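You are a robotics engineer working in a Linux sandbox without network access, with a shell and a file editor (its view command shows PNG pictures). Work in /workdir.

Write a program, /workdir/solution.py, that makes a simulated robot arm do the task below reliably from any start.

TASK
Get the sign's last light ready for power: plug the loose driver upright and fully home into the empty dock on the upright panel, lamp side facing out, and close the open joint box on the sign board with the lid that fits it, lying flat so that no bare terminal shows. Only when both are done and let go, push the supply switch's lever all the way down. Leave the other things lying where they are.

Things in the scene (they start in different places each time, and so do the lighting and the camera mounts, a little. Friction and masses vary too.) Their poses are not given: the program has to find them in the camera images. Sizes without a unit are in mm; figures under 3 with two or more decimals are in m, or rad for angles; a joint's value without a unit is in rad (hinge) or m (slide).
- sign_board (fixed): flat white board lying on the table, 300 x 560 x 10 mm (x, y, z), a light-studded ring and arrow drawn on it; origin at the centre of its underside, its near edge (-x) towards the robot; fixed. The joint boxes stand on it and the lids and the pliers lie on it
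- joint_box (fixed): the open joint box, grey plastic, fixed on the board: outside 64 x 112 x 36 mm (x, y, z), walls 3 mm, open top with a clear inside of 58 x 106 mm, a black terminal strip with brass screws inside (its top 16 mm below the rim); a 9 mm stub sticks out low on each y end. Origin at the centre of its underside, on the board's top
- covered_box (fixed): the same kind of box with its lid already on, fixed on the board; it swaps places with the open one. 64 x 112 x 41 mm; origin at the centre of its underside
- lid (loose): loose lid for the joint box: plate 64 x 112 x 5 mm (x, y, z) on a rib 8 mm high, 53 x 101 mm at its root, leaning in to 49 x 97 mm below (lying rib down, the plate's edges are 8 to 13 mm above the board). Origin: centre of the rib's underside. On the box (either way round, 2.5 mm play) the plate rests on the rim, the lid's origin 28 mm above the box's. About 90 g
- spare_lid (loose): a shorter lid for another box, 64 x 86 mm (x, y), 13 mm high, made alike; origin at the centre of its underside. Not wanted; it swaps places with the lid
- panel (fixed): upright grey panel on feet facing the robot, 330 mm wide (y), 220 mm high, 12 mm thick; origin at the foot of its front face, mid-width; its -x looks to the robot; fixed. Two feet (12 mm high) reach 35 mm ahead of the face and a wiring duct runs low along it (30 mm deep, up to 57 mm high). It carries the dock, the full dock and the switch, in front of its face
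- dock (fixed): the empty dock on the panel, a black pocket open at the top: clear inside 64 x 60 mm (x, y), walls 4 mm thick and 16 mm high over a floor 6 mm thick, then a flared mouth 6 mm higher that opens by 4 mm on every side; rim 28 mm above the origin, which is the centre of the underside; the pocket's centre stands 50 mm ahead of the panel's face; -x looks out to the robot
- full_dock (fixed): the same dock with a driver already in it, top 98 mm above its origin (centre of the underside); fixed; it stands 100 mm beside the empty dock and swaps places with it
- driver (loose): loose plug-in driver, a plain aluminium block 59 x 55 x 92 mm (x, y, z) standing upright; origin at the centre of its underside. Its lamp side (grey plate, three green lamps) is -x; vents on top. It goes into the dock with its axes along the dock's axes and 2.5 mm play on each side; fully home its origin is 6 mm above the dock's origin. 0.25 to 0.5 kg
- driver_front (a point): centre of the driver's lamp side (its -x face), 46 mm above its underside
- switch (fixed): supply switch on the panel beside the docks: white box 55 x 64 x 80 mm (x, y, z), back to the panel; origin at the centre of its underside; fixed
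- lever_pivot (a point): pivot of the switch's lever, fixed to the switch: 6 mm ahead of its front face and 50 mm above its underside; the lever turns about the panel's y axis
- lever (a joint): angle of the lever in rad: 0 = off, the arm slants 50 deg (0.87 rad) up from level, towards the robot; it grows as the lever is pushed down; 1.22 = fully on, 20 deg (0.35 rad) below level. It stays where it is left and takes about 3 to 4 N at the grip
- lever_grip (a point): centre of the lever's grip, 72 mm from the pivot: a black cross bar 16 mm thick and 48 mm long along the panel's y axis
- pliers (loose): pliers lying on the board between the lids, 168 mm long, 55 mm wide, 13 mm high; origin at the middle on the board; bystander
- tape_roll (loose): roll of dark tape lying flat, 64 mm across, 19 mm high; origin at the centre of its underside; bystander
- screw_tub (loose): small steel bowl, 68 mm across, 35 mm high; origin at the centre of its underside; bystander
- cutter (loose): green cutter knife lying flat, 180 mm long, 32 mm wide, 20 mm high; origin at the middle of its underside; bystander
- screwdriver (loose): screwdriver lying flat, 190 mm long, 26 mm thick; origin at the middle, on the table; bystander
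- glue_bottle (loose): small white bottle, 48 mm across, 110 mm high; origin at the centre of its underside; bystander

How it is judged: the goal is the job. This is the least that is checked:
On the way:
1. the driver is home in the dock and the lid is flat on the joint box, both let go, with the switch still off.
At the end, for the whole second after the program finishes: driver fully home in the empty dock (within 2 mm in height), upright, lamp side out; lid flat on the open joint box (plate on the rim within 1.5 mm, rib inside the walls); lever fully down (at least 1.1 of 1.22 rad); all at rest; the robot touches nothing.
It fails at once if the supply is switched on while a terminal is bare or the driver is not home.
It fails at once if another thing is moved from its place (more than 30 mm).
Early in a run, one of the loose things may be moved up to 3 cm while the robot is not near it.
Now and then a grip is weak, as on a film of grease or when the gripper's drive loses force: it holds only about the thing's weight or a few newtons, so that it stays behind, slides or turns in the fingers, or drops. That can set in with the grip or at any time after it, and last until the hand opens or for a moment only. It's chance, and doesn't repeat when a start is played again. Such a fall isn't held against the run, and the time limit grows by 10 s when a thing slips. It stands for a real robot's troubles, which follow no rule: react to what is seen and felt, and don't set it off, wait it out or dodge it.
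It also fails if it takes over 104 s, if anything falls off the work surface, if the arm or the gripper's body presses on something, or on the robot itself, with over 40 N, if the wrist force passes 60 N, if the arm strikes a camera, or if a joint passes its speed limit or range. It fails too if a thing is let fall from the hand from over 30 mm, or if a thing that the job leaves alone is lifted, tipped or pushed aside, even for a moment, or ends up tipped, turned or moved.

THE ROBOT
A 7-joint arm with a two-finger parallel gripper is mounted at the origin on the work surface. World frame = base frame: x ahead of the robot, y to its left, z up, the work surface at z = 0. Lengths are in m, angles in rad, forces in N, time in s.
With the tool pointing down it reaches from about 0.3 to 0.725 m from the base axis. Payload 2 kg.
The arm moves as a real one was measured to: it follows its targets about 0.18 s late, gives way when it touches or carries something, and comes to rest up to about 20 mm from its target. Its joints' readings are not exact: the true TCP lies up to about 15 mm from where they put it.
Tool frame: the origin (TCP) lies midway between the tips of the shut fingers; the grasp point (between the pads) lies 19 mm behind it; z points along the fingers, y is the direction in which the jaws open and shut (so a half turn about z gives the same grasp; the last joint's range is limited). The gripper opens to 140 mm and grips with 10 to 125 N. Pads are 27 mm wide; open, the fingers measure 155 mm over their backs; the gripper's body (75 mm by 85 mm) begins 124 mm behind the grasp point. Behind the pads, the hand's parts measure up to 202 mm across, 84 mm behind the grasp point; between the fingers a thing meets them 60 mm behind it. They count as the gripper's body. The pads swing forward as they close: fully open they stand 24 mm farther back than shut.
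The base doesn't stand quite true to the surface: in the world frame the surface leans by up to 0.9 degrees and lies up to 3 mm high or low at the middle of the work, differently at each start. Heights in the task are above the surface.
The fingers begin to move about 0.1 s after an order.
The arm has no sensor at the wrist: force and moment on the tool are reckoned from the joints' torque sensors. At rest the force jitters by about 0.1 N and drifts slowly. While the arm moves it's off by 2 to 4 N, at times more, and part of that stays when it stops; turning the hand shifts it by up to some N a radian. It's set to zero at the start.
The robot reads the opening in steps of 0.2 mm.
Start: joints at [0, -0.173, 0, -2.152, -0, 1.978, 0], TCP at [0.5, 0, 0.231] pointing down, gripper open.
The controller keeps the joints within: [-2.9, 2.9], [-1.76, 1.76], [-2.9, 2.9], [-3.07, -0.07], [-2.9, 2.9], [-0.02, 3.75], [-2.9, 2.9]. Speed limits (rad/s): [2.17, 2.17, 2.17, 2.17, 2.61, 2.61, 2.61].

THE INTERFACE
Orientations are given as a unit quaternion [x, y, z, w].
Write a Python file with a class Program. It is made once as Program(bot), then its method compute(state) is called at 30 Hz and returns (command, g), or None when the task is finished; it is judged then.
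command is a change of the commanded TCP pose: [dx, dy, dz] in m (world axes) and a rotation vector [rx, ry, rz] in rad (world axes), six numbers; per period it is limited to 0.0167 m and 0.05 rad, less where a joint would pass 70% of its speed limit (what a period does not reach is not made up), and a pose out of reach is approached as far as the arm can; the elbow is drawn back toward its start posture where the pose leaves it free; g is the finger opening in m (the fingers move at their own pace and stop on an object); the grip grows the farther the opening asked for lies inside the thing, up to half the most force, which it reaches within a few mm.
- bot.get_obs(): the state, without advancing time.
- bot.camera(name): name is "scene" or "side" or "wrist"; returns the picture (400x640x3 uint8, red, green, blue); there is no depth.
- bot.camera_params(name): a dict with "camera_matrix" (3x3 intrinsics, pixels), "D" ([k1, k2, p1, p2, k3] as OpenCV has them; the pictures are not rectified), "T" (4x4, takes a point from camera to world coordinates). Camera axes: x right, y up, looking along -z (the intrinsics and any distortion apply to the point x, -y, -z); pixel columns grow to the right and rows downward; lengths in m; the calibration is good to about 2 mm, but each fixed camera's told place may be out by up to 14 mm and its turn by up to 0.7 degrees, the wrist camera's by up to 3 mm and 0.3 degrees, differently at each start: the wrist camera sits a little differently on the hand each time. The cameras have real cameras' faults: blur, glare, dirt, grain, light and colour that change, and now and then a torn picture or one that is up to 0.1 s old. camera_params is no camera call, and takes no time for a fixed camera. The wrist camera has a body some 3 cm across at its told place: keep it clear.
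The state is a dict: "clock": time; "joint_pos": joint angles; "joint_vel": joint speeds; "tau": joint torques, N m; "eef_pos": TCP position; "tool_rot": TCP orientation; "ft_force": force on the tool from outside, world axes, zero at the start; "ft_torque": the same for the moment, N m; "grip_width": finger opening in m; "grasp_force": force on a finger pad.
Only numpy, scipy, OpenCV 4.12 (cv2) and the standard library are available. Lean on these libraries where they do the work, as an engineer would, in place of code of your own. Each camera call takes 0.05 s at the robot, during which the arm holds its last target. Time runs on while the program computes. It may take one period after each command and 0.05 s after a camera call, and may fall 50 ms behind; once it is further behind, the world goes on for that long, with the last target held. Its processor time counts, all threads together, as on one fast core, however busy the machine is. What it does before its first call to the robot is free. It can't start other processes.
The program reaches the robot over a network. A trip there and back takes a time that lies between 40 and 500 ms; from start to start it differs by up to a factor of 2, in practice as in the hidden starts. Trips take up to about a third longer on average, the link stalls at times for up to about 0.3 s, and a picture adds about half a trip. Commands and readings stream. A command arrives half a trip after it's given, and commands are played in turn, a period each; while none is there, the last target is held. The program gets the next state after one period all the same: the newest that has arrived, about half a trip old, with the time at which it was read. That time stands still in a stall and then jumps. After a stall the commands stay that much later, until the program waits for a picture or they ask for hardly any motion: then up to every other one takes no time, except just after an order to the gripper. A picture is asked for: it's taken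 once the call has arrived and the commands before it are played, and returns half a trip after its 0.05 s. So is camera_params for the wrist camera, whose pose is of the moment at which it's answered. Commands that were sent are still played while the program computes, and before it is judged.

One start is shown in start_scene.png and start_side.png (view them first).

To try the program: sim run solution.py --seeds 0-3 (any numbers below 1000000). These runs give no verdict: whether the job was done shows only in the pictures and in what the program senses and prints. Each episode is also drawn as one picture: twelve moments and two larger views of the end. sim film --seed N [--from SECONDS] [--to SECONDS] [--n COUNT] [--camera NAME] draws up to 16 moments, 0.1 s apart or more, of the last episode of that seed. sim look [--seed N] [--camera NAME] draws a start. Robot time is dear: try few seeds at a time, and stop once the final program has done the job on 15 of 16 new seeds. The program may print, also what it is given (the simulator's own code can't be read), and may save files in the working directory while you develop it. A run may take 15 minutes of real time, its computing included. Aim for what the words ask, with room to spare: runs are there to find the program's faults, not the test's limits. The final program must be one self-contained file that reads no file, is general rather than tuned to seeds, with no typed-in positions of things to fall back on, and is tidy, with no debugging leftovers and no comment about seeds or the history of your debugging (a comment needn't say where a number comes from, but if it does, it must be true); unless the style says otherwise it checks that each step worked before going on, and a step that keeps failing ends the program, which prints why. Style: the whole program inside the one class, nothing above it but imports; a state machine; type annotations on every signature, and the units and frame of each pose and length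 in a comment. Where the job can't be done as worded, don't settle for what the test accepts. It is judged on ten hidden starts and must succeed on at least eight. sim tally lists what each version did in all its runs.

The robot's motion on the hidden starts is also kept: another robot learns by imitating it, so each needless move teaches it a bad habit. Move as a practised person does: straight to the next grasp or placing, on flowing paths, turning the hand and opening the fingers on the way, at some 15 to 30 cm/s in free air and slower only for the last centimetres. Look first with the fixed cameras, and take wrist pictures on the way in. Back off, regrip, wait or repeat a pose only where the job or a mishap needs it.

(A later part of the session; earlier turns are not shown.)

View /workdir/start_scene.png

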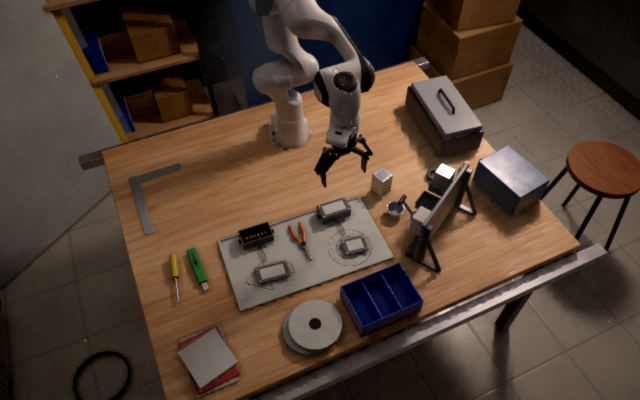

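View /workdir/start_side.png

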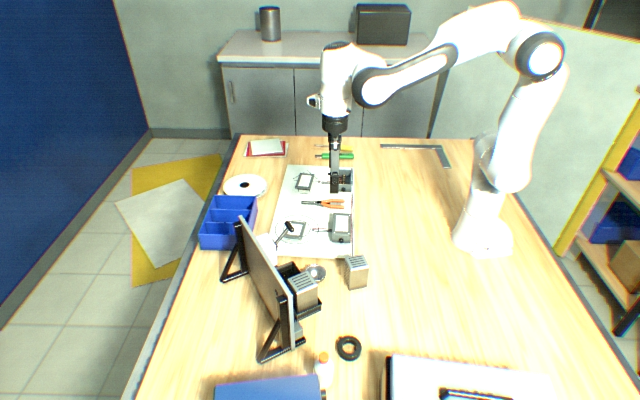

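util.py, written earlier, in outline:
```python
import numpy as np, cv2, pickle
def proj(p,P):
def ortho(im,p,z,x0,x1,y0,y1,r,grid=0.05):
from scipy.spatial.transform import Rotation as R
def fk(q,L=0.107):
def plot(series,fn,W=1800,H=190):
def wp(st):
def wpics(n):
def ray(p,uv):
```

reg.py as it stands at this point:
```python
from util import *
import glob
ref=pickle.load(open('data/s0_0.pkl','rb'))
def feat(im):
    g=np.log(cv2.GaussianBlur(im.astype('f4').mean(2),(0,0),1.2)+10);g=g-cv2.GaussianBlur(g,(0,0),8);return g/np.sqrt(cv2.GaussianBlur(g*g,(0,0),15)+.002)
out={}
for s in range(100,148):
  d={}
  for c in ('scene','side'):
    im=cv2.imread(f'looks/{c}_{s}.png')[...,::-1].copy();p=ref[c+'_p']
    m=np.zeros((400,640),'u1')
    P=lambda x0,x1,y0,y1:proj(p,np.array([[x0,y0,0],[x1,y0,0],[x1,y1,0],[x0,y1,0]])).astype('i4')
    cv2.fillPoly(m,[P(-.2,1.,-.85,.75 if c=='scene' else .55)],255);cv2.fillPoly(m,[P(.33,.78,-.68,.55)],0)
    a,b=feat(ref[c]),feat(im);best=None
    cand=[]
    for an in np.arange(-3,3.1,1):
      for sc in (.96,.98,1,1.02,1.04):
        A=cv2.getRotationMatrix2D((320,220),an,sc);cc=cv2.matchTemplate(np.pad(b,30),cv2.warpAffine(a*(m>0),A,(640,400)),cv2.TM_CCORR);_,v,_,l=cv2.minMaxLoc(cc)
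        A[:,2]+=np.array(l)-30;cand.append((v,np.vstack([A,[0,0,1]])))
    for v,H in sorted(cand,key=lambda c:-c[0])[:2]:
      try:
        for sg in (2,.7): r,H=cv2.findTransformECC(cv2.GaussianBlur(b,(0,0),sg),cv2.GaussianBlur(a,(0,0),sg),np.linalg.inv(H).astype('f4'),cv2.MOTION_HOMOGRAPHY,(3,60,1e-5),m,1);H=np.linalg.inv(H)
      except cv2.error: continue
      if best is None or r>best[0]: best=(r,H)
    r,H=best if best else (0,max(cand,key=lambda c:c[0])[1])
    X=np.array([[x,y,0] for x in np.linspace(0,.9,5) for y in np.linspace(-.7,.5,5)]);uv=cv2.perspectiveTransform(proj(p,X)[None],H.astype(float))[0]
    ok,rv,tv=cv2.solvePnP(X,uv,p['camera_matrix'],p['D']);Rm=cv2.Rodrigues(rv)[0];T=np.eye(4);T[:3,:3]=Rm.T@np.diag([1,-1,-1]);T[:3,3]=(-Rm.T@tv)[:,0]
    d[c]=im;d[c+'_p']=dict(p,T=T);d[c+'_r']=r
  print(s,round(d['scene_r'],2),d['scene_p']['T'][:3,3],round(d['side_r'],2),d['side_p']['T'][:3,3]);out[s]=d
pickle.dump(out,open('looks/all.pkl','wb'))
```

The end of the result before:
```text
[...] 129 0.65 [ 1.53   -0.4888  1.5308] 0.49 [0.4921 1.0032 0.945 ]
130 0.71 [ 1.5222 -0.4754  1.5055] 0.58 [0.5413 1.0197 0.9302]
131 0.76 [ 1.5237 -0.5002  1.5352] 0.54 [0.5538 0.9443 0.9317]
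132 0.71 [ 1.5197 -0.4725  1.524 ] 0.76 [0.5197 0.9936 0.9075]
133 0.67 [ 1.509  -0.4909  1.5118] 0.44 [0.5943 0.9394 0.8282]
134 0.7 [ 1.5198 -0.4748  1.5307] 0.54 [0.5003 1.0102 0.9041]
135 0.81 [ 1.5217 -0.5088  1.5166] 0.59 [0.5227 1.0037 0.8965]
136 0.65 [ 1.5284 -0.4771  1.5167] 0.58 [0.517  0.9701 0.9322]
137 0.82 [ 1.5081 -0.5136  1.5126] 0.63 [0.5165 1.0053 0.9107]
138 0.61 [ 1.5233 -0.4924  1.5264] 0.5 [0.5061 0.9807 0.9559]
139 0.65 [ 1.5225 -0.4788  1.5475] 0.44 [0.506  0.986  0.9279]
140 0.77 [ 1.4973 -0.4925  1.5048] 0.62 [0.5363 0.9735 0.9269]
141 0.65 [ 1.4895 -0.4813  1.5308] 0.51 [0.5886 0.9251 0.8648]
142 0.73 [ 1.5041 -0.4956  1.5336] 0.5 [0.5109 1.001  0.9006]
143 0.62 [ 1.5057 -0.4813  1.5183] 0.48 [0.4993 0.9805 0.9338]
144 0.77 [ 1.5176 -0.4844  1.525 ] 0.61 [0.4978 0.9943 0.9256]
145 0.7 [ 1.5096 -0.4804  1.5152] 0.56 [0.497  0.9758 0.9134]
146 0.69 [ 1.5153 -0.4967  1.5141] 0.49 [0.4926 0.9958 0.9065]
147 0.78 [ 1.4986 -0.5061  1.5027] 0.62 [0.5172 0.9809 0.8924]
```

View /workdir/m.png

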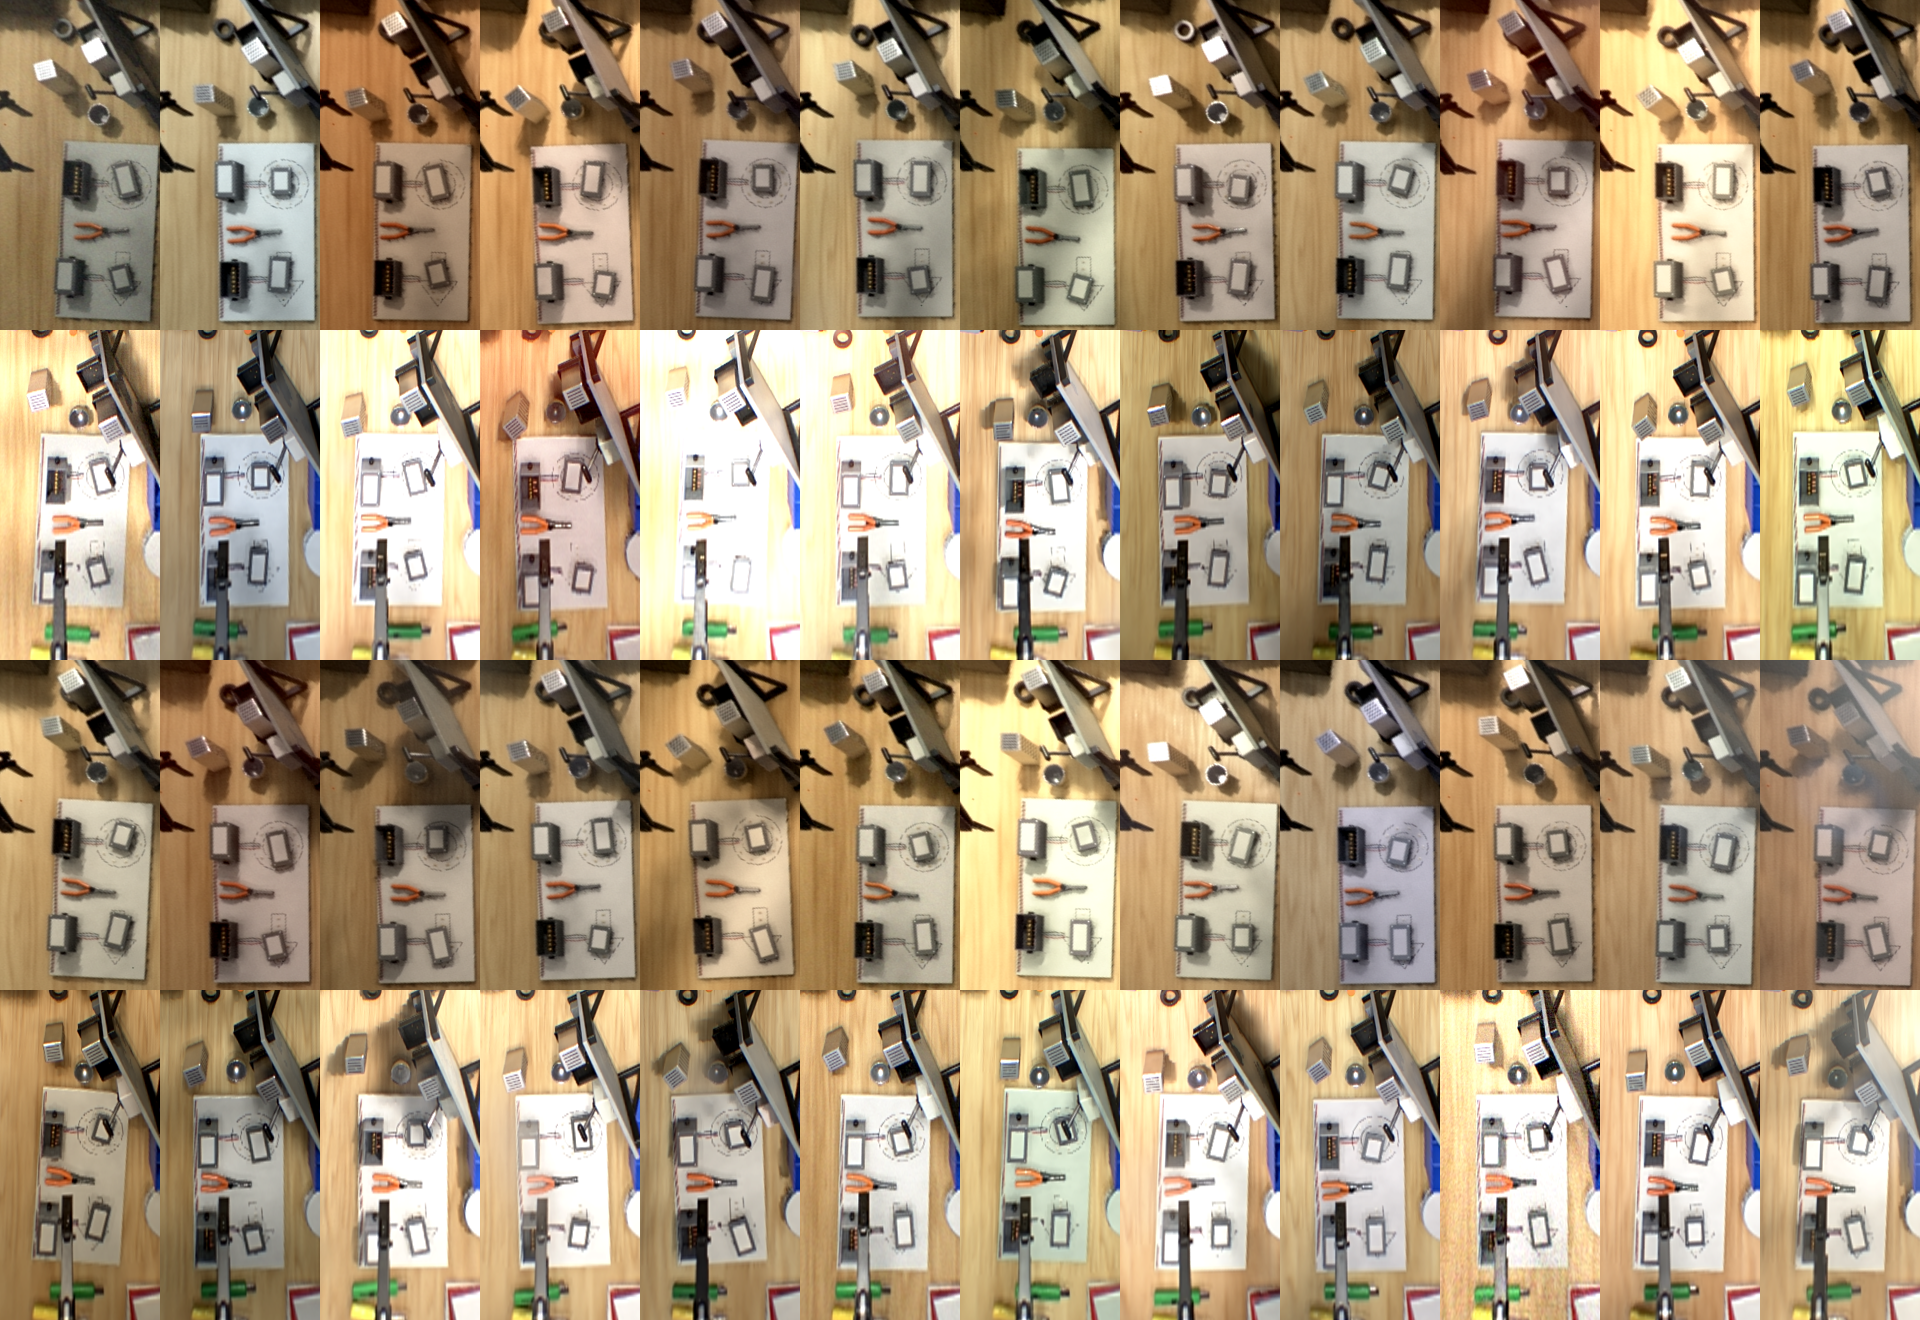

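```bash
cd /workdir; cat > a4.py <<'E'
from util import *
import itertools
log,pics=pickle.load(open('data/s1_1.pkl','rb'));w=wpics(1)
def box(im,p,pose,lo,hi,col,k):
    c=np.array(list(itertools.product(*zip(lo,hi))))/1e3;P=R.from_euler('z',pose[3]).apply(c)+pose[:3]
    for i in range(8):
        for b in (1,2,4):
            if not i&b: cv2.polylines(im,[((proj(p,np.linspace(P[i],P[i|b],8))+.5)*k).astype('i4')],False,col,1)
def draw(im,p,pose,crop,k):
    im=cv2.resize(im[...,::-1],None,fx=k,fy=k,interpolation=cv2.INTER_CUBIC)
    Z=90;Y=0
    for lo,hi in [((0,-165,0),(12,165,220)),((-79.5,Y-27.5,Z+6),(-20.5,Y+27.5,Z+98)),((-88,Y+64,Z),(-12,Y+136,Z+28)),((-55,-137,100),(0,-73,180)),((-115,-129,197),(-99,-81,213)),((-35,147,0),(90,165,12)),((-35,-165,0),(90,-147,12))]: box(im,p,pose,lo,hi,(0,0,255),k)
    x,y,W,H=crop;return im[int(y*k):int(y*k)+600,int(x*k):int(x*k)+640]
from scipy.optimize import least_squares
def fit(p,pts,uv,x0):
    return least_squares(lambda x:(proj(p,R.from_euler('z',x[3]).apply(np.array(pts)/1e3)+x[:3])-uv).ravel(),x0).x
f=lambda x,y,X,Y:(x+(X+.5)/3-.5,y+(Y+.5)/3-.5)
V=lambda s,y:(-50+s*20.65,y*9.4,188)
x0=[.67,.29,0,.44]
a=fit(w[2][1],[V(-1,-2),V(-1,2),V(1,-2),V(1,2)],[f(150,200,*q) for q in((197,356),(365,346),(211,527),(376,514))],x0);print(a)
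b=fit(w[3][1],[V(-1,-2),V(-1,2),V(1,-1)],[f(130,150,*q) for q in((119,215),(298,213),(176,397))],x0);print(b)
c=np.r_[b[:2],0,b[3]]
cv2.imwrite('m.png',np.vstack([np.hstack([draw(*w[2],a,(0,100,0,0),2),draw(*w[3],b,(0,100,0,0),2),draw(*w[3],b,(220,100,0,0),2)]),np.hstack([draw(*w[4],b,(220,100,0,0),2),draw(pics[0]['im'],pics[0]['p'],c,(380,140,0,0),4),draw(pics[1]['im'],pics[1]['p'],c,(200,210,0,0),4)])]))
E
python3 a4.py
```

View /workdir/m.png

```text
[0.679  0.3045 0.0014 0.4666]
[0.6768 0.3027 0.0014 0.4593]
```

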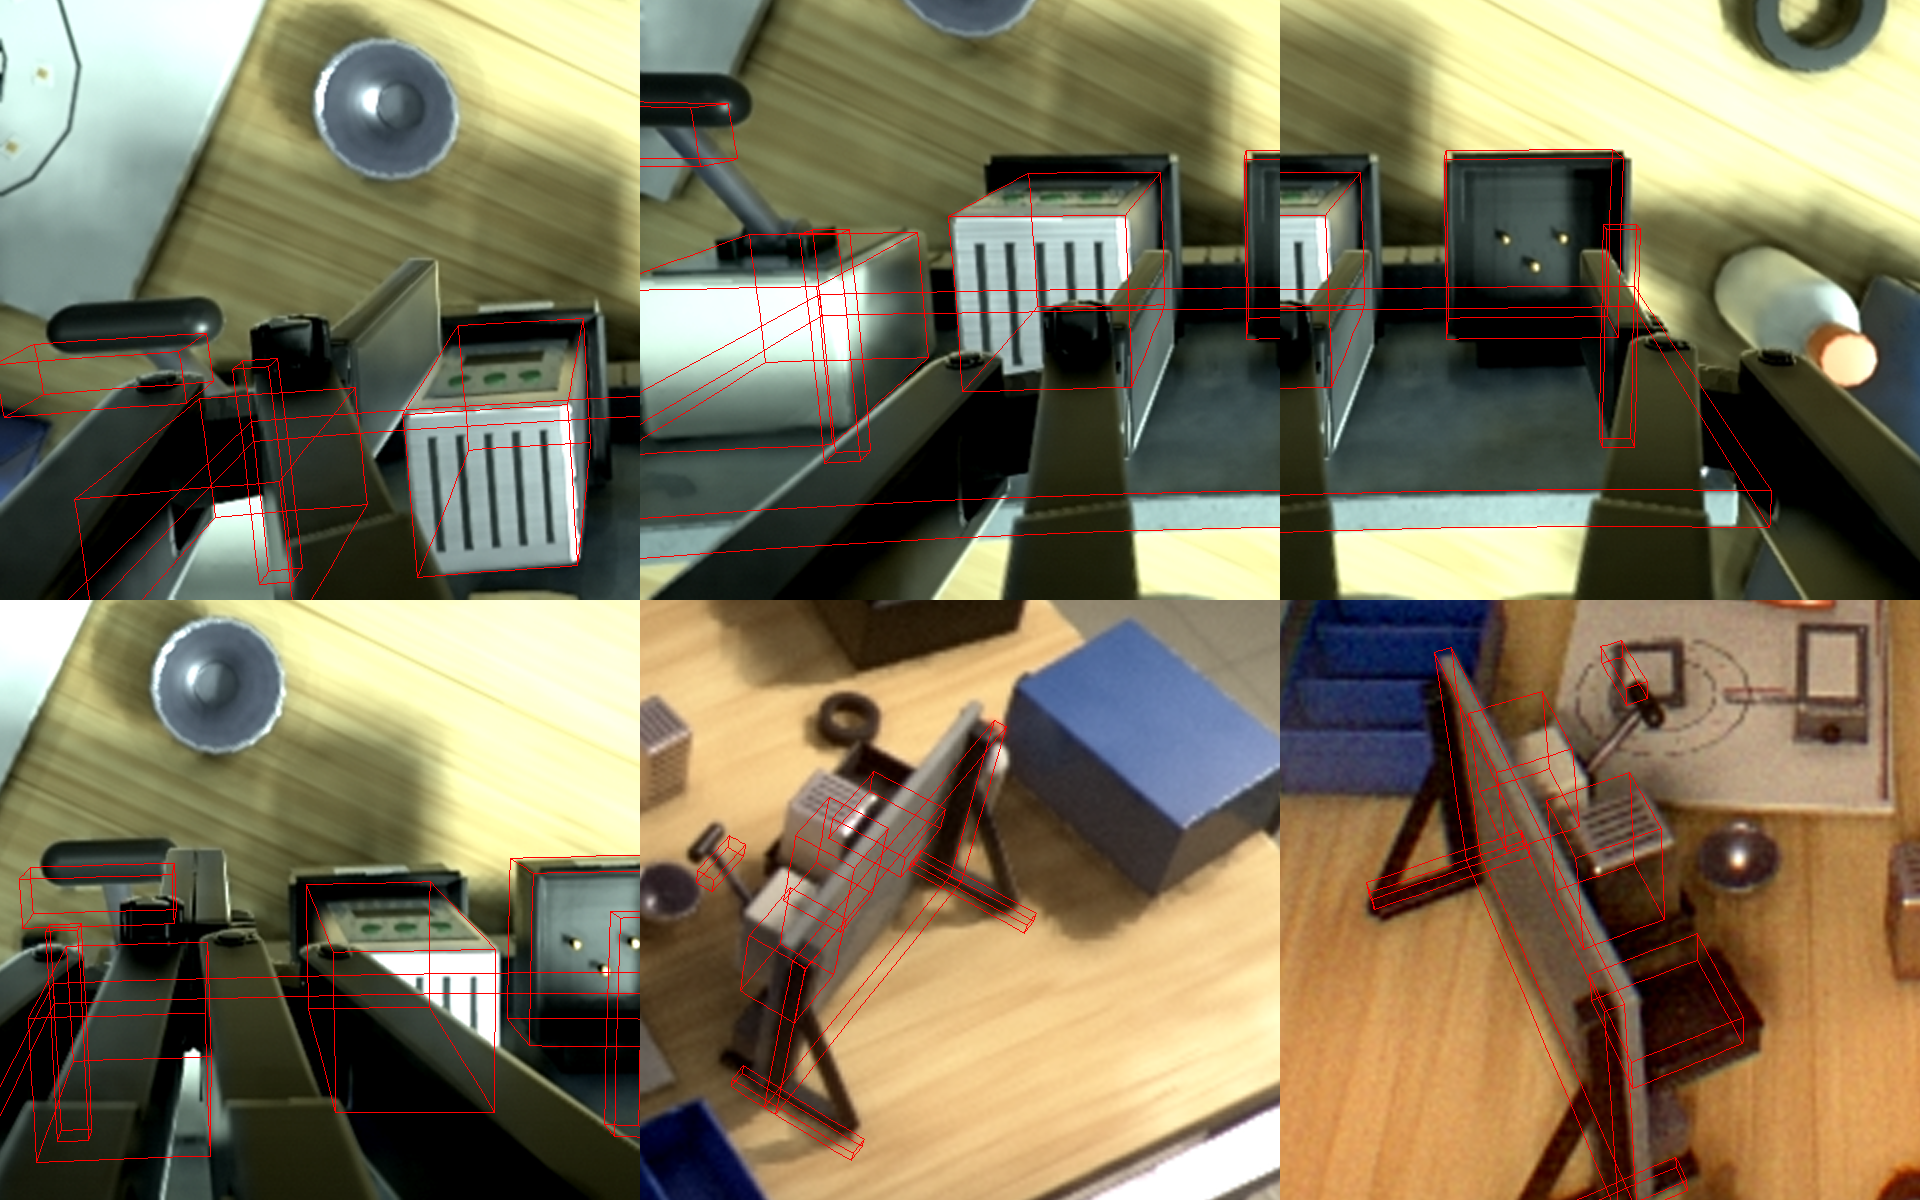

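```bash
cd /workdir; cat > a5.py <<'E'
from util import *
q0=np.array([0,-.173,0,-2.152,0,1.978,0]);dt=1/30
F=np.array([0.37,1.385,0.475,1.26,1.13,0.72,0.5]);Kq=np.diag([40,30,50,25,35,25,10.])*1.46;Kx=np.diag([490.]*3+[13.8]*3);Dq=np.diag([4,6,5,5,3,2,1.]);Dx=np.diag([11]*3+[.6]*3)
def traj(pts):
    out=[];p=np.array([.5,0,.231,0]);marks=[]
    for t,T,hold in pts:
        t=np.array(t);n=int(T*30)
        for i in range(1,n+1): u=i/n;out.append(p+(t-p)*u*u*(3-2*u))
        marks.append(len(out));out+=[t]*hold;p=t
    return np.array(out),marks
ref,marks=traj([((.59,-.02,.09,0),1,18),((.605,-.01,.03,.2),.8,0),((.605,-.01,0,.2),.6,20),((.605,-.01,.05,.2),.4,0),((.52,-.31,.09,0),1.6,18),((.455,-.32,.065,.03),.8,0),((.455,-.32,.043,.03),.8,20),((.455,-.32,.1,.03),.5,18),((.43,.22,.15,.3),2.5,18),((.44,.21,.05,.35),1,20),((.44,.21,.1,.35),.4,0),((.57,.35,.22,.44),1.2,18),((.6,.355,.185,.46),.8,0),((.6,.355,.15,.46),.9,20)])
def run(ff,ki,delay,fs=1,eps=.003,rate=.3,lagerr=0):
    q=q0.copy();qd=q0.copy();v=np.zeros(7);cm=[];Qs=[];X=[];s=np.zeros(7);bias=np.zeros(6);bias[2]=.004;E=[]
    pose=lambda r:(r[:3],(R.from_euler('z',r[3])*R.from_quat([1,0,0,0])))
    w=np.zeros(7);w[2]=.021;corr=np.zeros(6);lag=delay+7+lagerr
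    for i,r in enumerate(ref):
        qm=Qs[max(i-1-delay,0)] if i else q;pm,Rm,Jm=fk(qm,.3509);Jf=fk(qm,.107)[2]
        pr,rr=pose(ref[max(i-lag,0):max(i-lag,0)+1].mean(0));e=np.r_[pr-pm,(rr*R.from_matrix(Rm).inv()).as_rotvec()]
        vv=(ref[max(i-lag+3,0)]-ref[max(i-lag-3,0)])*5;sp=np.linalg.norm(vv[:3])+.1*abs(vv[3])
        u=vv[:3]/np.sqrt(vv[:3]@vv[:3]+.02**2);e[:3]-=u*(u@e[:3])
        db=ki*dt*e/(1+(sp/.1)**2);bias+=db
        d=r-ref[max(i-1,0)];tw=np.r_[d[:3],0,0,d[3]]+db;Jp=np.linalg.pinv(Jm);dq=Jp@tw+(np.eye(7)-Jp@Jm)@(w*(q0-qm))
        s=np.clip(s+np.clip(dq/eps,-rate,rate),-1,1);c=bias+ff*Jm@np.linalg.solve(Kq+Jf.T@Kx@Jf,F*s)
        pr,rr=pose(r);cm.append((pr+c[:3],(R.from_rotvec(c[3:])*rr).as_matrix()))
        pc,Rc=cm[max(i-4,0)]
        for it in range(2):
            p,Rm,J=fk(qd,.3509);Jp=np.linalg.pinv(J);qd=qd+Jp@np.r_[pc-p,cv2.Rodrigues(Rc@Rm.T)[0][:,0]]+((np.eye(7)-Jp@J)@(w*(q0-qd)) if it==0 else 0)
        J=fk(q,.107)[2];K=Kq+J.T@Kx@J;A=Dq+J.T@Dx@J+K*dt;b=K@(qd-q)-J[2]*4.5+np.r_[0,-.69,0,.47,0,.59,0];f=F*fs
        for it in range(10):
            for j in range(7): x=b[j]-A[j]@v+A[j,j]*v[j];v[j]=(max(x-f[j],0)+min(x+f[j],0))/A[j,j]
        q=q+v*dt;Qs.append(q);p,Rm,_=fk(q,.3509);X.append(np.r_[p,(R.from_matrix(Rm)*R.from_quat([1,0,0,0])).as_rotvec()])
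    X=np.array(X);o=[]
    for m in (2,6,9,13):
        k=marks[m];o.append(np.r_[np.abs(X[k-5:k+8,:2]-ref[k-1,:2]).max()*1e3,(X[k+14,2]-ref[k-1,2])*1e3,np.degrees(np.abs(X[k+3,3:]-[0,0,ref[k-1,3]]).max())])
    return np.round(np.ravel(o),1)
for ff,ki,eps in ((0,0,1),(0,1,1),(0,2,1),(.9,0,.003),(.9,1,.003),(.9,1.5,.003),(.7,1.5,.003),(.9,1,.001),(.8,1.5,.0015)):
  for delay,fs in ((4,1),(4,.8),(12,1.15)): print(ff,ki,eps,delay,fs,run(ff,ki,delay,fs,eps))
E
OMP_NUM_THREADS=1 python3 a5.py
```

```text
0 0 1 4 1 [9.3 1.9 1.2 1.9 3.3 1.  7.9 4.1 0.7 2.8 1.8 0.9]
0 0 1 4 0.8 [7.6 1.2 1.  2.2 2.4 0.9 7.4 3.1 0.7 1.6 0.9 0.7]
0 0 1 12 1.15 [10.5  2.4  1.3  2.   4.   1.1  8.3  4.9  0.7  3.9  2.4  1.1]
0 1 1 4 1 [1.8 2.  0.4 1.2 2.7 0.3 5.8 5.5 1.1 4.2 1.5 0.7]
0 1 1 4 0.8 [1.3 1.6 0.3 1.9 3.8 0.2 5.5 4.4 0.9 4.1 1.1 0.5]
0 1 1 12 1.15 [1.5 2.6 0.4 1.6 2.4 0.7 6.8 6.4 1.6 3.4 3.3 1. ]
0 2 1 4 1 [3.  1.6 0.3 2.5 0.2 0.3 3.8 2.9 0.8 5.6 0.4 0.4]
0 2 1 4 0.8 [2.8 1.4 0.3 2.9 2.3 0.4 3.  2.3 0.8 5.  0.6 0.4]
0 2 1 12 1.15 [ 6.   2.2  0.3  6.5 -0.6  1.1  8.2  2.9  0.9  6.9  0.7  1. ]
0.9 0 0.003 4 1 [ 2.  -1.1  0.1  1.1 -0.8  0.2  5.  -0.2  0.2  0.4 -2.3  0.1]
0.9 0 0.003 4 0.8 [ 1.5 -2.   0.1  1.4 -1.7  0.1  4.5 -1.2  0.   0.9 -3.1  0.1]
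0.9 0 0.003 12 1.15 [ 2.9 -0.6  0.3  1.2 -0.2  0.4  5.2  0.4  0.5  0.5 -1.7  0.2]
0.9 1 0.003 4 1 [ 1.   0.1  0.1  1.6  1.   0.1  3.8  0.8  0.3  1.4 -0.7  0. ]
0.9 1 0.003 4 0.8 [ 0.8 -0.6  0.1  1.   0.2  0.1  3.6 -0.3  0.1  0.8 -1.2  0. ]
0.9 1 0.003 12 1.15 [ 1.5  0.3  0.2  2.5 -1.2  0.2  3.5  1.1  0.6  2.7 -0.   0.4]
0.9 1.5 0.003 4 1 [ 1.3  0.5  0.1  1.9  1.1  0.1  3.3  0.6  0.3  1.3 -0.4  0. ]
0.9 1.5 0.003 4 0.8 [ 0.9 -0.2  0.1  1.2  0.2  0.1  3.3 -0.4  0.1  0.5 -0.7  0. ]
0.9 1.5 0.003 12 1.15 [ 2.4  0.5  0.3  2.8 -0.7  0.1  2.4  0.3  0.5  3.1  0.5  0.3]
0.7 1.5 0.003 4 1 [1.9 1.  0.2 2.7 1.8 0.2 3.4 1.6 0.6 2.6 0.1 0.3]
0.7 1.5 0.003 4 0.8 [ 1.2  0.5  0.2  1.8  1.1  0.1  3.5  0.6  0.3  1.3 -0.3  0. ]
0.7 1.5 0.003 12 1.15 [ 2.7  1.   0.3  3.4 -0.8  0.3  2.6  1.1  0.5  4.2  1.   0.3]
0.9 1 0.001 4 1 [ 1.   0.2  0.   1.6  1.   0.1  3.9  0.8  0.3  1.4 -0.3  0. ]
0.9 1 0.001 4 0.8 [ 0.8 -0.6  0.1  1.2  0.4  0.1  3.7 -0.3  0.1  0.9 -1.2  0.1]
0.9 1 0.001 12 1.15 [ 1.4  0.3  0.3  1.6 -0.4  0.2  3.7  1.1  0.6  2.8  0.1  0.3]
0.8 1.5 0.0015 4 1 [1.8 0.9 0.1 2.5 1.5 0.1 3.4 1.2 0.4 2.1 0.1 0.1]
0.8 1.5 0.0015 4 0.8 [ 0.5  0.   0.   1.5  0.9  0.1  3.6  0.1  0.1  0.9 -0.5  0. ]
0.8 1.5 0.0015 12 1.15 [ 2.4  0.8  0.3  1.6 -0.7  0.2  2.3  0.8  0.7  3.8  0.8  0.3]
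```

```bash
cd /workdir; mkdir -p parts; cat > parts/a_head.py <<'E'
import itertools
from collections.abc import Callable, Generator, Iterable, Sequence
from dataclasses import dataclass
from typing import Any

import cv2
import numpy as np
from scipy.optimize import least_squares
from scipy.spatial.transform import Rotation


class Program:
    """Close the joint box, dock the driver, then throw the supply switch.

    Lengths are in m, angles in rad, forces in N and times in s, unless a
    comment says mm or px. A pose is a 4x4 matrix, in the world frame unless a
    comment names another. The "hand" frame is the tool frame turned half a turn
    about its x axis: its origin is the TCP, z points up the arm, the jaws move
    along y and the wrist camera sits on its -x side.

    The program is a state machine. Each state is a generator that yields one
    command per period and returns the name of the next state.
    """

    Steps = Generator[tuple[np.ndarray, float], None, Any]

    @dataclass
    class View:
        """One picture with its calibration."""

        rgb: np.ndarray
        matrix: np.ndarray  # intrinsics, px
        distortion: np.ndarray
        pose: np.ndarray  # camera in the world, OpenCV's camera axes
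        clear: np.ndarray  # 1 where nothing on the hand hides the scene

    @dataclass
    class Model:
        """What a thing looks like, in its own frame."""

        level: float  # height of the plane in which it is searched for
        # Convex patches in drawing order: corners, brightness, warmth of colour
        # (both 0 to 1, NaN where there is no telling).
        patches: list[tuple[np.ndarray, float, float]]
        # Edge samples, one per row: point (3), direction to the brighter side (3).
        edges: np.ndarray | None = None

E
cat > parts/c_vision.py <<'E'
    # ------------------------------------------------------------------ geometry

    @staticmethod
    def pose(x: float = 0.0, y: float = 0.0, z: float = 0.0, yaw: float = 0.0) -> np.ndarray:
        """An upright pose."""
        c, s = np.cos(yaw), np.sin(yaw)
        return np.array([[c, -s, 0, x], [s, c, 0, y], [0, 0, 1, z], [0, 0, 0, 1.0]])

    @staticmethod
    def yaw_of(pose: np.ndarray) -> float:
        return float(np.arctan2(pose[1, 0] - pose[0, 1], pose[0, 0] + pose[1, 1]))

    @staticmethod
    def tilt_of(pose: np.ndarray) -> float:
        return float(np.arccos(np.clip(pose[2, 2], -1, 1)))

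    @staticmethod
    def place(pose: np.ndarray, points: np.ndarray) -> np.ndarray:
        """Points given in the pose's frame, in its parent frame."""
        return points @ pose[:3, :3].T + pose[:3, 3]

    @staticmethod
    def shifted(pose: np.ndarray, twist: np.ndarray) -> np.ndarray:
        """The pose moved by a shift and a rotation vector, both in world axes."""
        out = pose.copy()
        out[:3, :3] = cv2.Rodrigues(np.asarray(twist[3:6], float))[0] @ pose[:3, :3]
        out[:3, 3] += twist[:3]
        return out

    @staticmethod
    def twist(start: np.ndarray, end: np.ndarray) -> np.ndarray:
        """The shift and rotation vector, in world axes, from one pose to another."""
        turn = Rotation.from_matrix(end[:3, :3] @ start[:3, :3].T).as_rotvec()
        return np.concatenate([end[:3, 3] - start[:3, 3], turn])

    def upright(self, pose: np.ndarray) -> np.ndarray:
        return self.pose(*pose[:3, 3], self.yaw_of(pose))

    def facing(self, pose: np.ndarray, yaw: float) -> np.ndarray:
        """The pose or its half turn, whichever is nearer to the given yaw."""
        return pose if np.cos(self.yaw_of(pose) - yaw) >= 0 else pose @ self.pose(yaw=np.pi)

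    # -------------------------------------------------------------------- models

    @staticmethod
    def block(x: Sequence[float], y: Sequence[float], z: Sequence[float]) -> np.ndarray:
        """Corners (m) of a block or rectangle with the given extents (mm)."""
        return np.array(list(itertools.product(x, y, z)), float) / 1000

    @staticmethod
    def edge(start: Sequence[float], end: Sequence[float], bright: Sequence[float]) -> np.ndarray:
        """Edge samples (m) along a line between two points (mm)."""
        count = max(2, round(float(np.linalg.norm(np.subtract(end, start))) / 3))
        points = np.linspace(start, end, 2 * count + 1)[1::2] / 1000
        return np.hstack([points, np.tile(bright, (count, 1))])

    def outline(self, half_x: float, half_y: float, z: float, outward: float, y: float = 0.0) -> np.ndarray:
        """Edge samples of a level rectangle (mm); `outward` is 1 if it is darker than its surround."""
        sides = []
        for s in (-1, 1):
            sides.append(self.edge((s * half_x, y - 0.9 * half_y, z), (s * half_x, y + 0.9 * half_y, z), (s * outward, 0, 0)))
            sides.append(self.edge((-0.9 * half_x, y + s * half_y, z), (0.9 * half_x, y + s * half_y, z), (0, s * outward, 0)))
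        return np.vstack(sides)

    def lid_model(self, length: float, top: float) -> Model:
        """A grey lid with a white label, on the board; its length and top height are in mm."""
        half, label = length / 2, length / 2 - 14
        patches = [
            (self.block((-42, 42), (-half - 10, half + 10), (0, top)), 1.0, np.nan),
            (self.block((-32, 32), (-half, half), (0 if top > 20 else top - 5, top)), 0.2, np.nan),
            (self.block((-22, 22), (-label, label), (top,)), 1.0, np.nan),
        ]
        return self.Model(top / 1000, patches, np.vstack([self.outline(32, half, top, 1), self.outline(22, label, top, -1)]))

    def box_model(self) -> Model:
        """The open joint box with its six brass screws (mm)."""
        patches = [
            (self.block((-42, 42), (-66, 66), (0, 36)), 1.0, np.nan),
            (self.block((-32, 32), (-56, 56), (0, 36)), 0.3, np.nan),
            (self.block((-29, 29), (-53, 53), (36,)), 0.0, np.nan),
        ]
        edges = [self.outline(32, 56, 36, 1), self.outline(29, 53, 36, 1)]
        around = np.arange(8) * np.pi / 4
        radial = np.column_stack([np.cos(around), np.sin(around), np.zeros(8)])
        for y in (np.arange(6) - 2.5) * self.SCREW_PITCH:
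            edges.append(np.hstack([(radial * 4.2 + (0, y, self.SCREW_Z)) / 1000, -radial]))
        return self.Model(0.036, patches, np.vstack(edges))

    def vent_model(self) -> Model:
        """The driver's top with its five vent slots, as the wrist camera sees it (mm)."""
        patches = [(self.block((-27, 27), (-25.5, 25.5), (92,)), 1.0, np.nan)]
        edges = []
        for y in np.arange(-2, 3) * self.VENT_PITCH:
            patches.append((self.block((-self.VENT_HALF, self.VENT_HALF), (y - 1.4, y + 1.4), (92,)), 0.0, np.nan))
            edges.append(self.outline(self.VENT_HALF, 1.4, 92, 1, y))
        return self.Model(0.092, patches, np.vstack(edges))

    def driver_model(self) -> Model:
        """The driver from afar: a grey top on sides that mirror the wooden table (mm)."""
        return self.Model(0.092, [
            (self.block((-42, 42), (-40, 40), (40, 92)), np.nan, 1.0),
            (self.block((-29.5, 29.5), (-27.5, 27.5), (92,)), np.nan, 0.0),
        ])

    def panel_model(self, empty_y: float, full_y: float) -> Model:
        """The panel from afar, with its docks at the given places along it (mm)."""
        nan, z = np.nan, self.DOCK_Z * 1000
        legs = []
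        for y in (-150, 150):
            legs.append(self.block((-35, 90), (y - 8, y + 8), (0, 12)))
            legs.append(np.vstack([self.block((78, 90), (y - 6, y + 6), (10,)), self.block((14, 26), (y - 6, y + 6), (135,))]))
        docks = [self.block((-90, -12), (y - 37, y + 37), (z, z + 28)) for y in (empty_y, full_y)]
        margin = self.block((-12, 12), (-12, 12), (0,))
        patches = [((part[:, None] + margin).reshape(-1, 3), 1.0, 1.0) for part in legs + docks]
        patches.append((self.block((-10, 30), (-175, 175), (0, 225)), nan, 1.0))
        patches += [(part, 0.0, 0.0) for part in legs + docks]
        patches += [
            (self.block((-60, 0), (-130, -64), (100, 180)), nan, 0.0),
            (self.block((-79.5, -20.5), (full_y - 27.5, full_y + 27.5), (z + 28, z + 98)), 0.5, nan),
            (self.block((-79.5, -20.5), (full_y - 27.5, full_y + 27.5), (z + 98,)), 0.9, 0.0),
            (docks[0], 0.0, 0.0) if empty_y > full_y else (docks[0][:0], 0.0, 0.0),
            (self.block((0, 12), (-165, 165), (0, 220)), nan, 0.0),
        ]
        patches += [(self.block((12, 26), (y - 8, y + 8), (0, 205)), 0.0, 0.0) for y in (-150, 150)]
        return self.Model(0.11, [p for p in patches if len(p[0])])

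    # -------------------------------------------------------------------- vision

    @staticmethod
    def project(view: View, points: np.ndarray) -> np.ndarray:
        """Pixels of world points (the cameras' distortion is radial)."""
        local = (points - view.pose[:3, 3]) @ view.pose[:3, :3]
        flat = local[..., :2] / np.maximum(local[..., 2:], 1e-3)
        r2 = np.sum(flat * flat, axis=-1, keepdims=True)
        k1, k2, _, _, k3 = view.distortion
        return flat * (1 + r2 * (k1 + r2 * (k2 + r2 * k3))) * np.diag(view.matrix)[:2] + view.matrix[:2, 2]

    @staticmethod
    def sample(image: np.ndarray, pixels: np.ndarray) -> np.ndarray:
        """The image at a 2D array of pixel positions; zero outside it."""
        return cv2.remap(image, pixels.astype(np.float32), None, cv2.INTER_LINEAR)

    def match(self, view: View, model: Model, centre: np.ndarray, reach: float,
              yaws: np.ndarray, cell: float) -> tuple[np.ndarray, np.ndarray]:
        """Correlate an upright model with the picture on a square grid of places.

        The grid is level, has the spacing `cell` and extends by `reach` on each side
        of the world point `centre`. Returns the best score and its yaw for each
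        place; rows run along the world's y and columns along its x.
        """
        eye, height = view.pose[:3, 3], centre[2] + model.level
        corners = np.vstack([patch[0] for patch in model.patches])
        splits = np.cumsum([len(patch[0]) for patch in model.patches])[:-1]
        shapes = []
        for yaw in yaws:
            rays = self.place(self.pose(*centre, yaw), corners) - eye
            shapes.append((eye[:2] + rays[:, :2] * (height - eye[2]) / rays[:, 2:] - centre[:2]) / cell)
        low = np.floor(np.min(shapes, axis=(0, 1))).astype(int)
        high = np.ceil(np.max(shapes, axis=(0, 1))).astype(int)
        span = round(reach / cell)
        x, y = np.meshgrid(*(centre[i] + cell * np.arange(low[i] - span, high[i] + span + 1) for i in (0, 1)))
        pixels = self.project(view, np.dstack([x, y, np.full_like(x, height)]))
        colour = np.sqrt(self.sample(view.rgb, pixels).astype(np.float32) + 4)
        seen = self.sample(view.clear, pixels) > 0.5
        cues = {}
        for index, cue in ((1, colour.mean(axis=2)), (2, colour[..., 0] - colour[..., 2])):
            if seen.any() and not all(np.isnan(patch[index]) for patch in model.patches):
                cues[index] = np.where(seen, cue - cue[seen].mean(), 0).astype(np.float32)
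        scores = np.zeros((len(yaws), 2 * span + 1, 2 * span + 1), np.float32)
        for score, shape in zip(scores, shapes):
            hulls = [cv2.convexHull(np.round(16 * part).astype(np.int32)) for part in np.split(shape - low, splits)]
            for index, cue in cues.items():
                template = np.full((high - low + 1)[::-1], np.nan, np.float32)
                for hull, patch in zip(hulls, model.patches):
                    cv2.fillConvexPoly(template, hull, float(patch[index]), shift=4)
                score += self.correlate(cue, template) / len(cues)
        return scores.max(axis=0), yaws[scores.argmax(axis=0)]

    @staticmethod
    def correlate(image: np.ndarray, template: np.ndarray) -> np.ndarray:
        """Normalised correlation over the template's known pixels, damped where the image is flat."""
        known = np.isfinite(template).astype(np.float32)
        weights = known / known.sum()
        pattern = np.nan_to_num((template - np.nanmean(template)) / np.nanstd(template)) * weights
        mean, square, product = (cv2.matchTemplate(a, b, cv2.TM_CCORR)
                                 for a, b in ((image, weights), (image * image, weights), (image, pattern)))
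        return product / np.sqrt(np.maximum(square - mean * mean, 0) + 0.05)

    def search(self, view: View, model: Model, guess: np.ndarray, reach: float,
               turns: np.ndarray, cell: float) -> tuple[np.ndarray, float]:
        """The best upright pose, and its score, within `reach` and the given turns of a guess."""
        scores, yaws = self.match(view, model, guess[:3, 3], reach, self.yaw_of(guess) + turns, cell)
        row, column = np.unravel_index(scores.argmax(), scores.shape)
        shift = (np.array([column, row, len(scores) // 2]) - len(scores) // 2) * cell
        return self.pose(*(guess[:3, 3] + shift), yaws[row, column]), float(scores.max())

    def scan(self, views: Sequence[View], model: Model, z: float, turns: np.ndarray, cell: float,
             count: int, radial: bool = False) -> list[np.ndarray]:
        """The likeliest poses at height z anywhere in front of the robot, best first.

        The turns count from the world's x axis or, if `radial`, from the line from the
        base. Poses are as the first view has them; further views only add their votes.
        """
        slack = np.ones((2 * round(self.CAMERA_SLACK / cell) + 1,) * 2, np.uint8)
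        found = []
        for x, y in itertools.product(self.TILES_X, self.TILES_Y):
            yaws = turns + (np.arctan2(y, x) if radial else 0.0)
            maps = [self.match(view, model, np.array([x, y, z]), self.TILE_REACH, yaws, cell) for view in views]
            scores = maps[0][0] + sum(cv2.dilate(other, slack) for other, _ in maps[1:])
            for row, column in np.argwhere(scores == cv2.dilate(scores, slack)):
                dx, dy = (np.array([column, row]) - len(scores) // 2) * cell
                found.append((scores[row, column], x + dx, y + dy, maps[0][1][row, column]))
        poses = []
        for _, x, y, yaw in sorted(found, reverse=True):
            if len(poses) < count and all(np.hypot(x - p[0, 3], y - p[1, 3]) > 0.06 for p in poses):
                poses.append(self.pose(x, y, z, yaw))
        return poses

    def fit(self, view: View, model: Model, guess: np.ndarray, tilt: float = 0.01,
            ranges: Sequence[float] = (5, 3, 2)) -> tuple[np.ndarray, float]:
        """Fit a model's edges to the picture; returns the pose and the share of edges found.

        `tilt` is how far the thing is expected to lean from the guess, and `ranges`
        are the distances (px) within which edges are sought in successive rounds.
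        """
        grey = cv2.GaussianBlur(view.rgb.astype(np.float32).mean(axis=2), (0, 0), 0.7)
        pivot = guess @ self.pose(z=model.level)
        points = model.edges[:, :3] - (0, 0, model.level)
        # Unknowns: shift, rotation vector, and how far (px) bright areas bleed into dark ones.
        spread = np.array([0.1, 0.1, 0.03, tilt, tilt, 1.0, 0.5])
        unknowns, share = np.zeros(7), 0.0
        for reach in ranges:
            pose = self.shifted(pivot, unknowns)
            pixels = self.project(view, self.place(pose, points))
            normals = self.project(view, self.place(pose, points + 1e-4 * model.edges[:, 3:])) - pixels
            normals /= np.linalg.norm(normals, axis=1, keepdims=True)
            offsets = np.arange(-reach - 1, reach + 1.01, 0.5)
            rays = pixels[:, None] + normals[:, None] * offsets[:, None]
            profile = self.sample(grey, rays)
            rise = (profile[:, 2:] - profile[:, :-2]) / np.sqrt(profile.mean(axis=1, keepdims=True) + 10)
            offsets, rows = offsets[1:-1], np.arange(len(rise))
            peak = (rise[:, 1:-1] >= rise[:, :-2]) & (rise[:, 1:-1] > rise[:, 2:])
            best = np.argmax(peak * rise[:, 1:-1] / (1 + (offsets[1:-1] / reach) ** 2), axis=1) + 1
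            before, top, after = (rise[rows, best + step] for step in (-1, 0, 1))
            offset = offsets[best] + 0.25 * (before - after) / np.minimum(before - 2 * top + after, -1e-6)
            visible = self.sample(view.clear, rays).min(axis=1) > 0.5
            used = visible & peak[rows, best - 1] & (top > 0.25)
            if used.sum() < 0.25 * len(points):
                return guess, 0.0
            targets = (pixels + normals * offset[:, None])[used]
            weights = top[used] / (top[used] + 0.5)

            def misses(x: np.ndarray) -> np.ndarray:
                seen = self.project(view, self.place(self.shifted(pivot, x), points[used]))
                return np.sum((seen - targets) * normals[used], axis=1) - x[6]

            unknowns = least_squares(lambda x: np.concatenate([weights * misses(x), 0.4 * x / spread]), unknowns,
                                     loss="soft_l1", f_scale=0.4, x_scale=spread, max_nfev=6).x
            share = float(np.sum(np.abs(misses(unknowns)) < 1.0) / max(visible.sum(), 0.6 * len(points)))
        return self.shifted(pivot, unknowns) @ self.pose(z=-model.level), share

E
cat > dev.py <<'E'
from util import *
import time
cv2.setNumThreads(1)
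def load():
    src=open('parts/a_head.py').read()+'''
    SCREW_PITCH=13.6;SCREW_Z=22;VENT_PITCH=9.4;VENT_HALF=20.65;DOCK_Z=.09;CAMERA_SLACK=.024;TILES_X=(.43,.68);TILES_Y=(-.375,-.125,.125,.375);TILE_REACH=.13
'''+open('parts/c_vision.py').read()
    ns={'__name__':'__main__'};exec(src,ns);return ns['Program']()
def view(P,im,p): return P.View(im,p['camera_matrix'],p['D'],p['T']@np.diag([1,-1,-1,1]),np.ones((400,640),'f4'))
def over(P,im,v,model,pose,k=1,col=(0,0,255)):
    for pt,a,b in model.patches: cv2.polylines(im,[cv2.convexHull(((P.project(v,P.place(pose,pt))+.5)*k).astype('i4'))],True,col,1)
def sp(P,T): return '(%.4f %.4f %.4f %5.1f t%.1f)'%(*T[:3,3],np.degrees(P.yaw_of(T)),np.degrees(P.tilt_of(T)))
E
cat > t1.py <<'E'
from dev import *
P=load();D=pickle.load(open('looks/all.pkl','rb'))
lid,spare,cov,box,drv=P.lid_model(112,13),P.lid_model(86,13),P.lid_model(112,41),P.box_model(),P.driver_model()
pans=[P.panel_model(105,5),P.panel_model(5,105)];ims=[]
rad=np.radians
for s,d in D.items():
    sc,sd=view(P,d['scene'],d['scene_p']),view(P,d['side'],d['side_p']);t=[time.process_time()]
    o=f'{s} '
    c=P.scan([sc],lid,.01,rad(np.arange(-90,90,15)),.004,4);t.append(time.process_time())
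    for T in c:
        r=[P.search(sc,m,T,.035,rad([-8,-4,0,4,8]),.002) for m in (lid,spare,cov)];o+=' [%.2f %.2f: '%tuple(T[:2,3])+' '.join('%.2f'%x[1] for x in r)+']'
    t.append(time.process_time())
    b=[P.search(sc,box,T,.02,rad([-8,-4,0,4,8]),.002) for T in P.scan([sc],box,.01,rad([-15,0,15]),.004,2)];t.append(time.process_time())
    o+='\n   box '+' '.join(sp(P,T)+'%.2f'%x for T,x in b)
    dr=[(P.search(sd,drv,T,.02,rad(np.arange(-45,45,10)),.003),P.search(sc,drv,T,.035,rad(np.arange(-45,45,10)),.003)) for T in P.scan([sd,sc],drv,0,rad([-30,0,30]),.005,3)];t.append(time.process_time())
    o+='\n   drv '+' '.join('[%.3f %.3f %.0f %.2f | %.3f %.3f %.0f %.2f]'%(*a[0][:2,3],np.degrees(P.yaw_of(a[0])),a[1],*b[0][:2,3],np.degrees(P.yaw_of(b[0])),b[1]) for a,b in dr[:2])
    pc=P.scan([sd,sc],pans[0],0,rad([-20,-10,0,10,20]),.008,1,True);t.append(time.process_time())
    pr=[[P.search(v,m,pc[0],.04,rad(np.arange(-9,10,3)),.004) for m in pans] for v in (sd,sc)];t.append(time.process_time())
    o+='\n   pan '+' '.join(sp(P,T)+'%.2f'%x for r in pr for T,x in r)
    print(o)
    if s==100: print(np.diff(t))
    if s<104:
      for v,r,(x,y) in zip((sd,sc),pr,((190,190),(370,130))):
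        im=cv2.resize(v.rgb[...,::-1],None,fx=3,fy=3,interpolation=cv2.INTER_CUBIC);k=int(r[1][1]>r[0][1]);over(P,im,v,pans[k],r[k][0],3);ims.append(im[y*3:y*3+570,x*3:x*3+480])
cv2.imwrite('m.png',np.vstack([np.hstack(ims[::2]),np.hstack(ims[1::2])]))
E
OMP_NUM_THREADS=1 python3 t1.py > t1.txt; head -5 t1.txt; grep '^1' t1.txt; grep box t1.txt | cut -c1-100|head -48; grep drv t1.txt; grep pan t1.txt | sed 's/0.0000//g;s/ t0.0//g'
```

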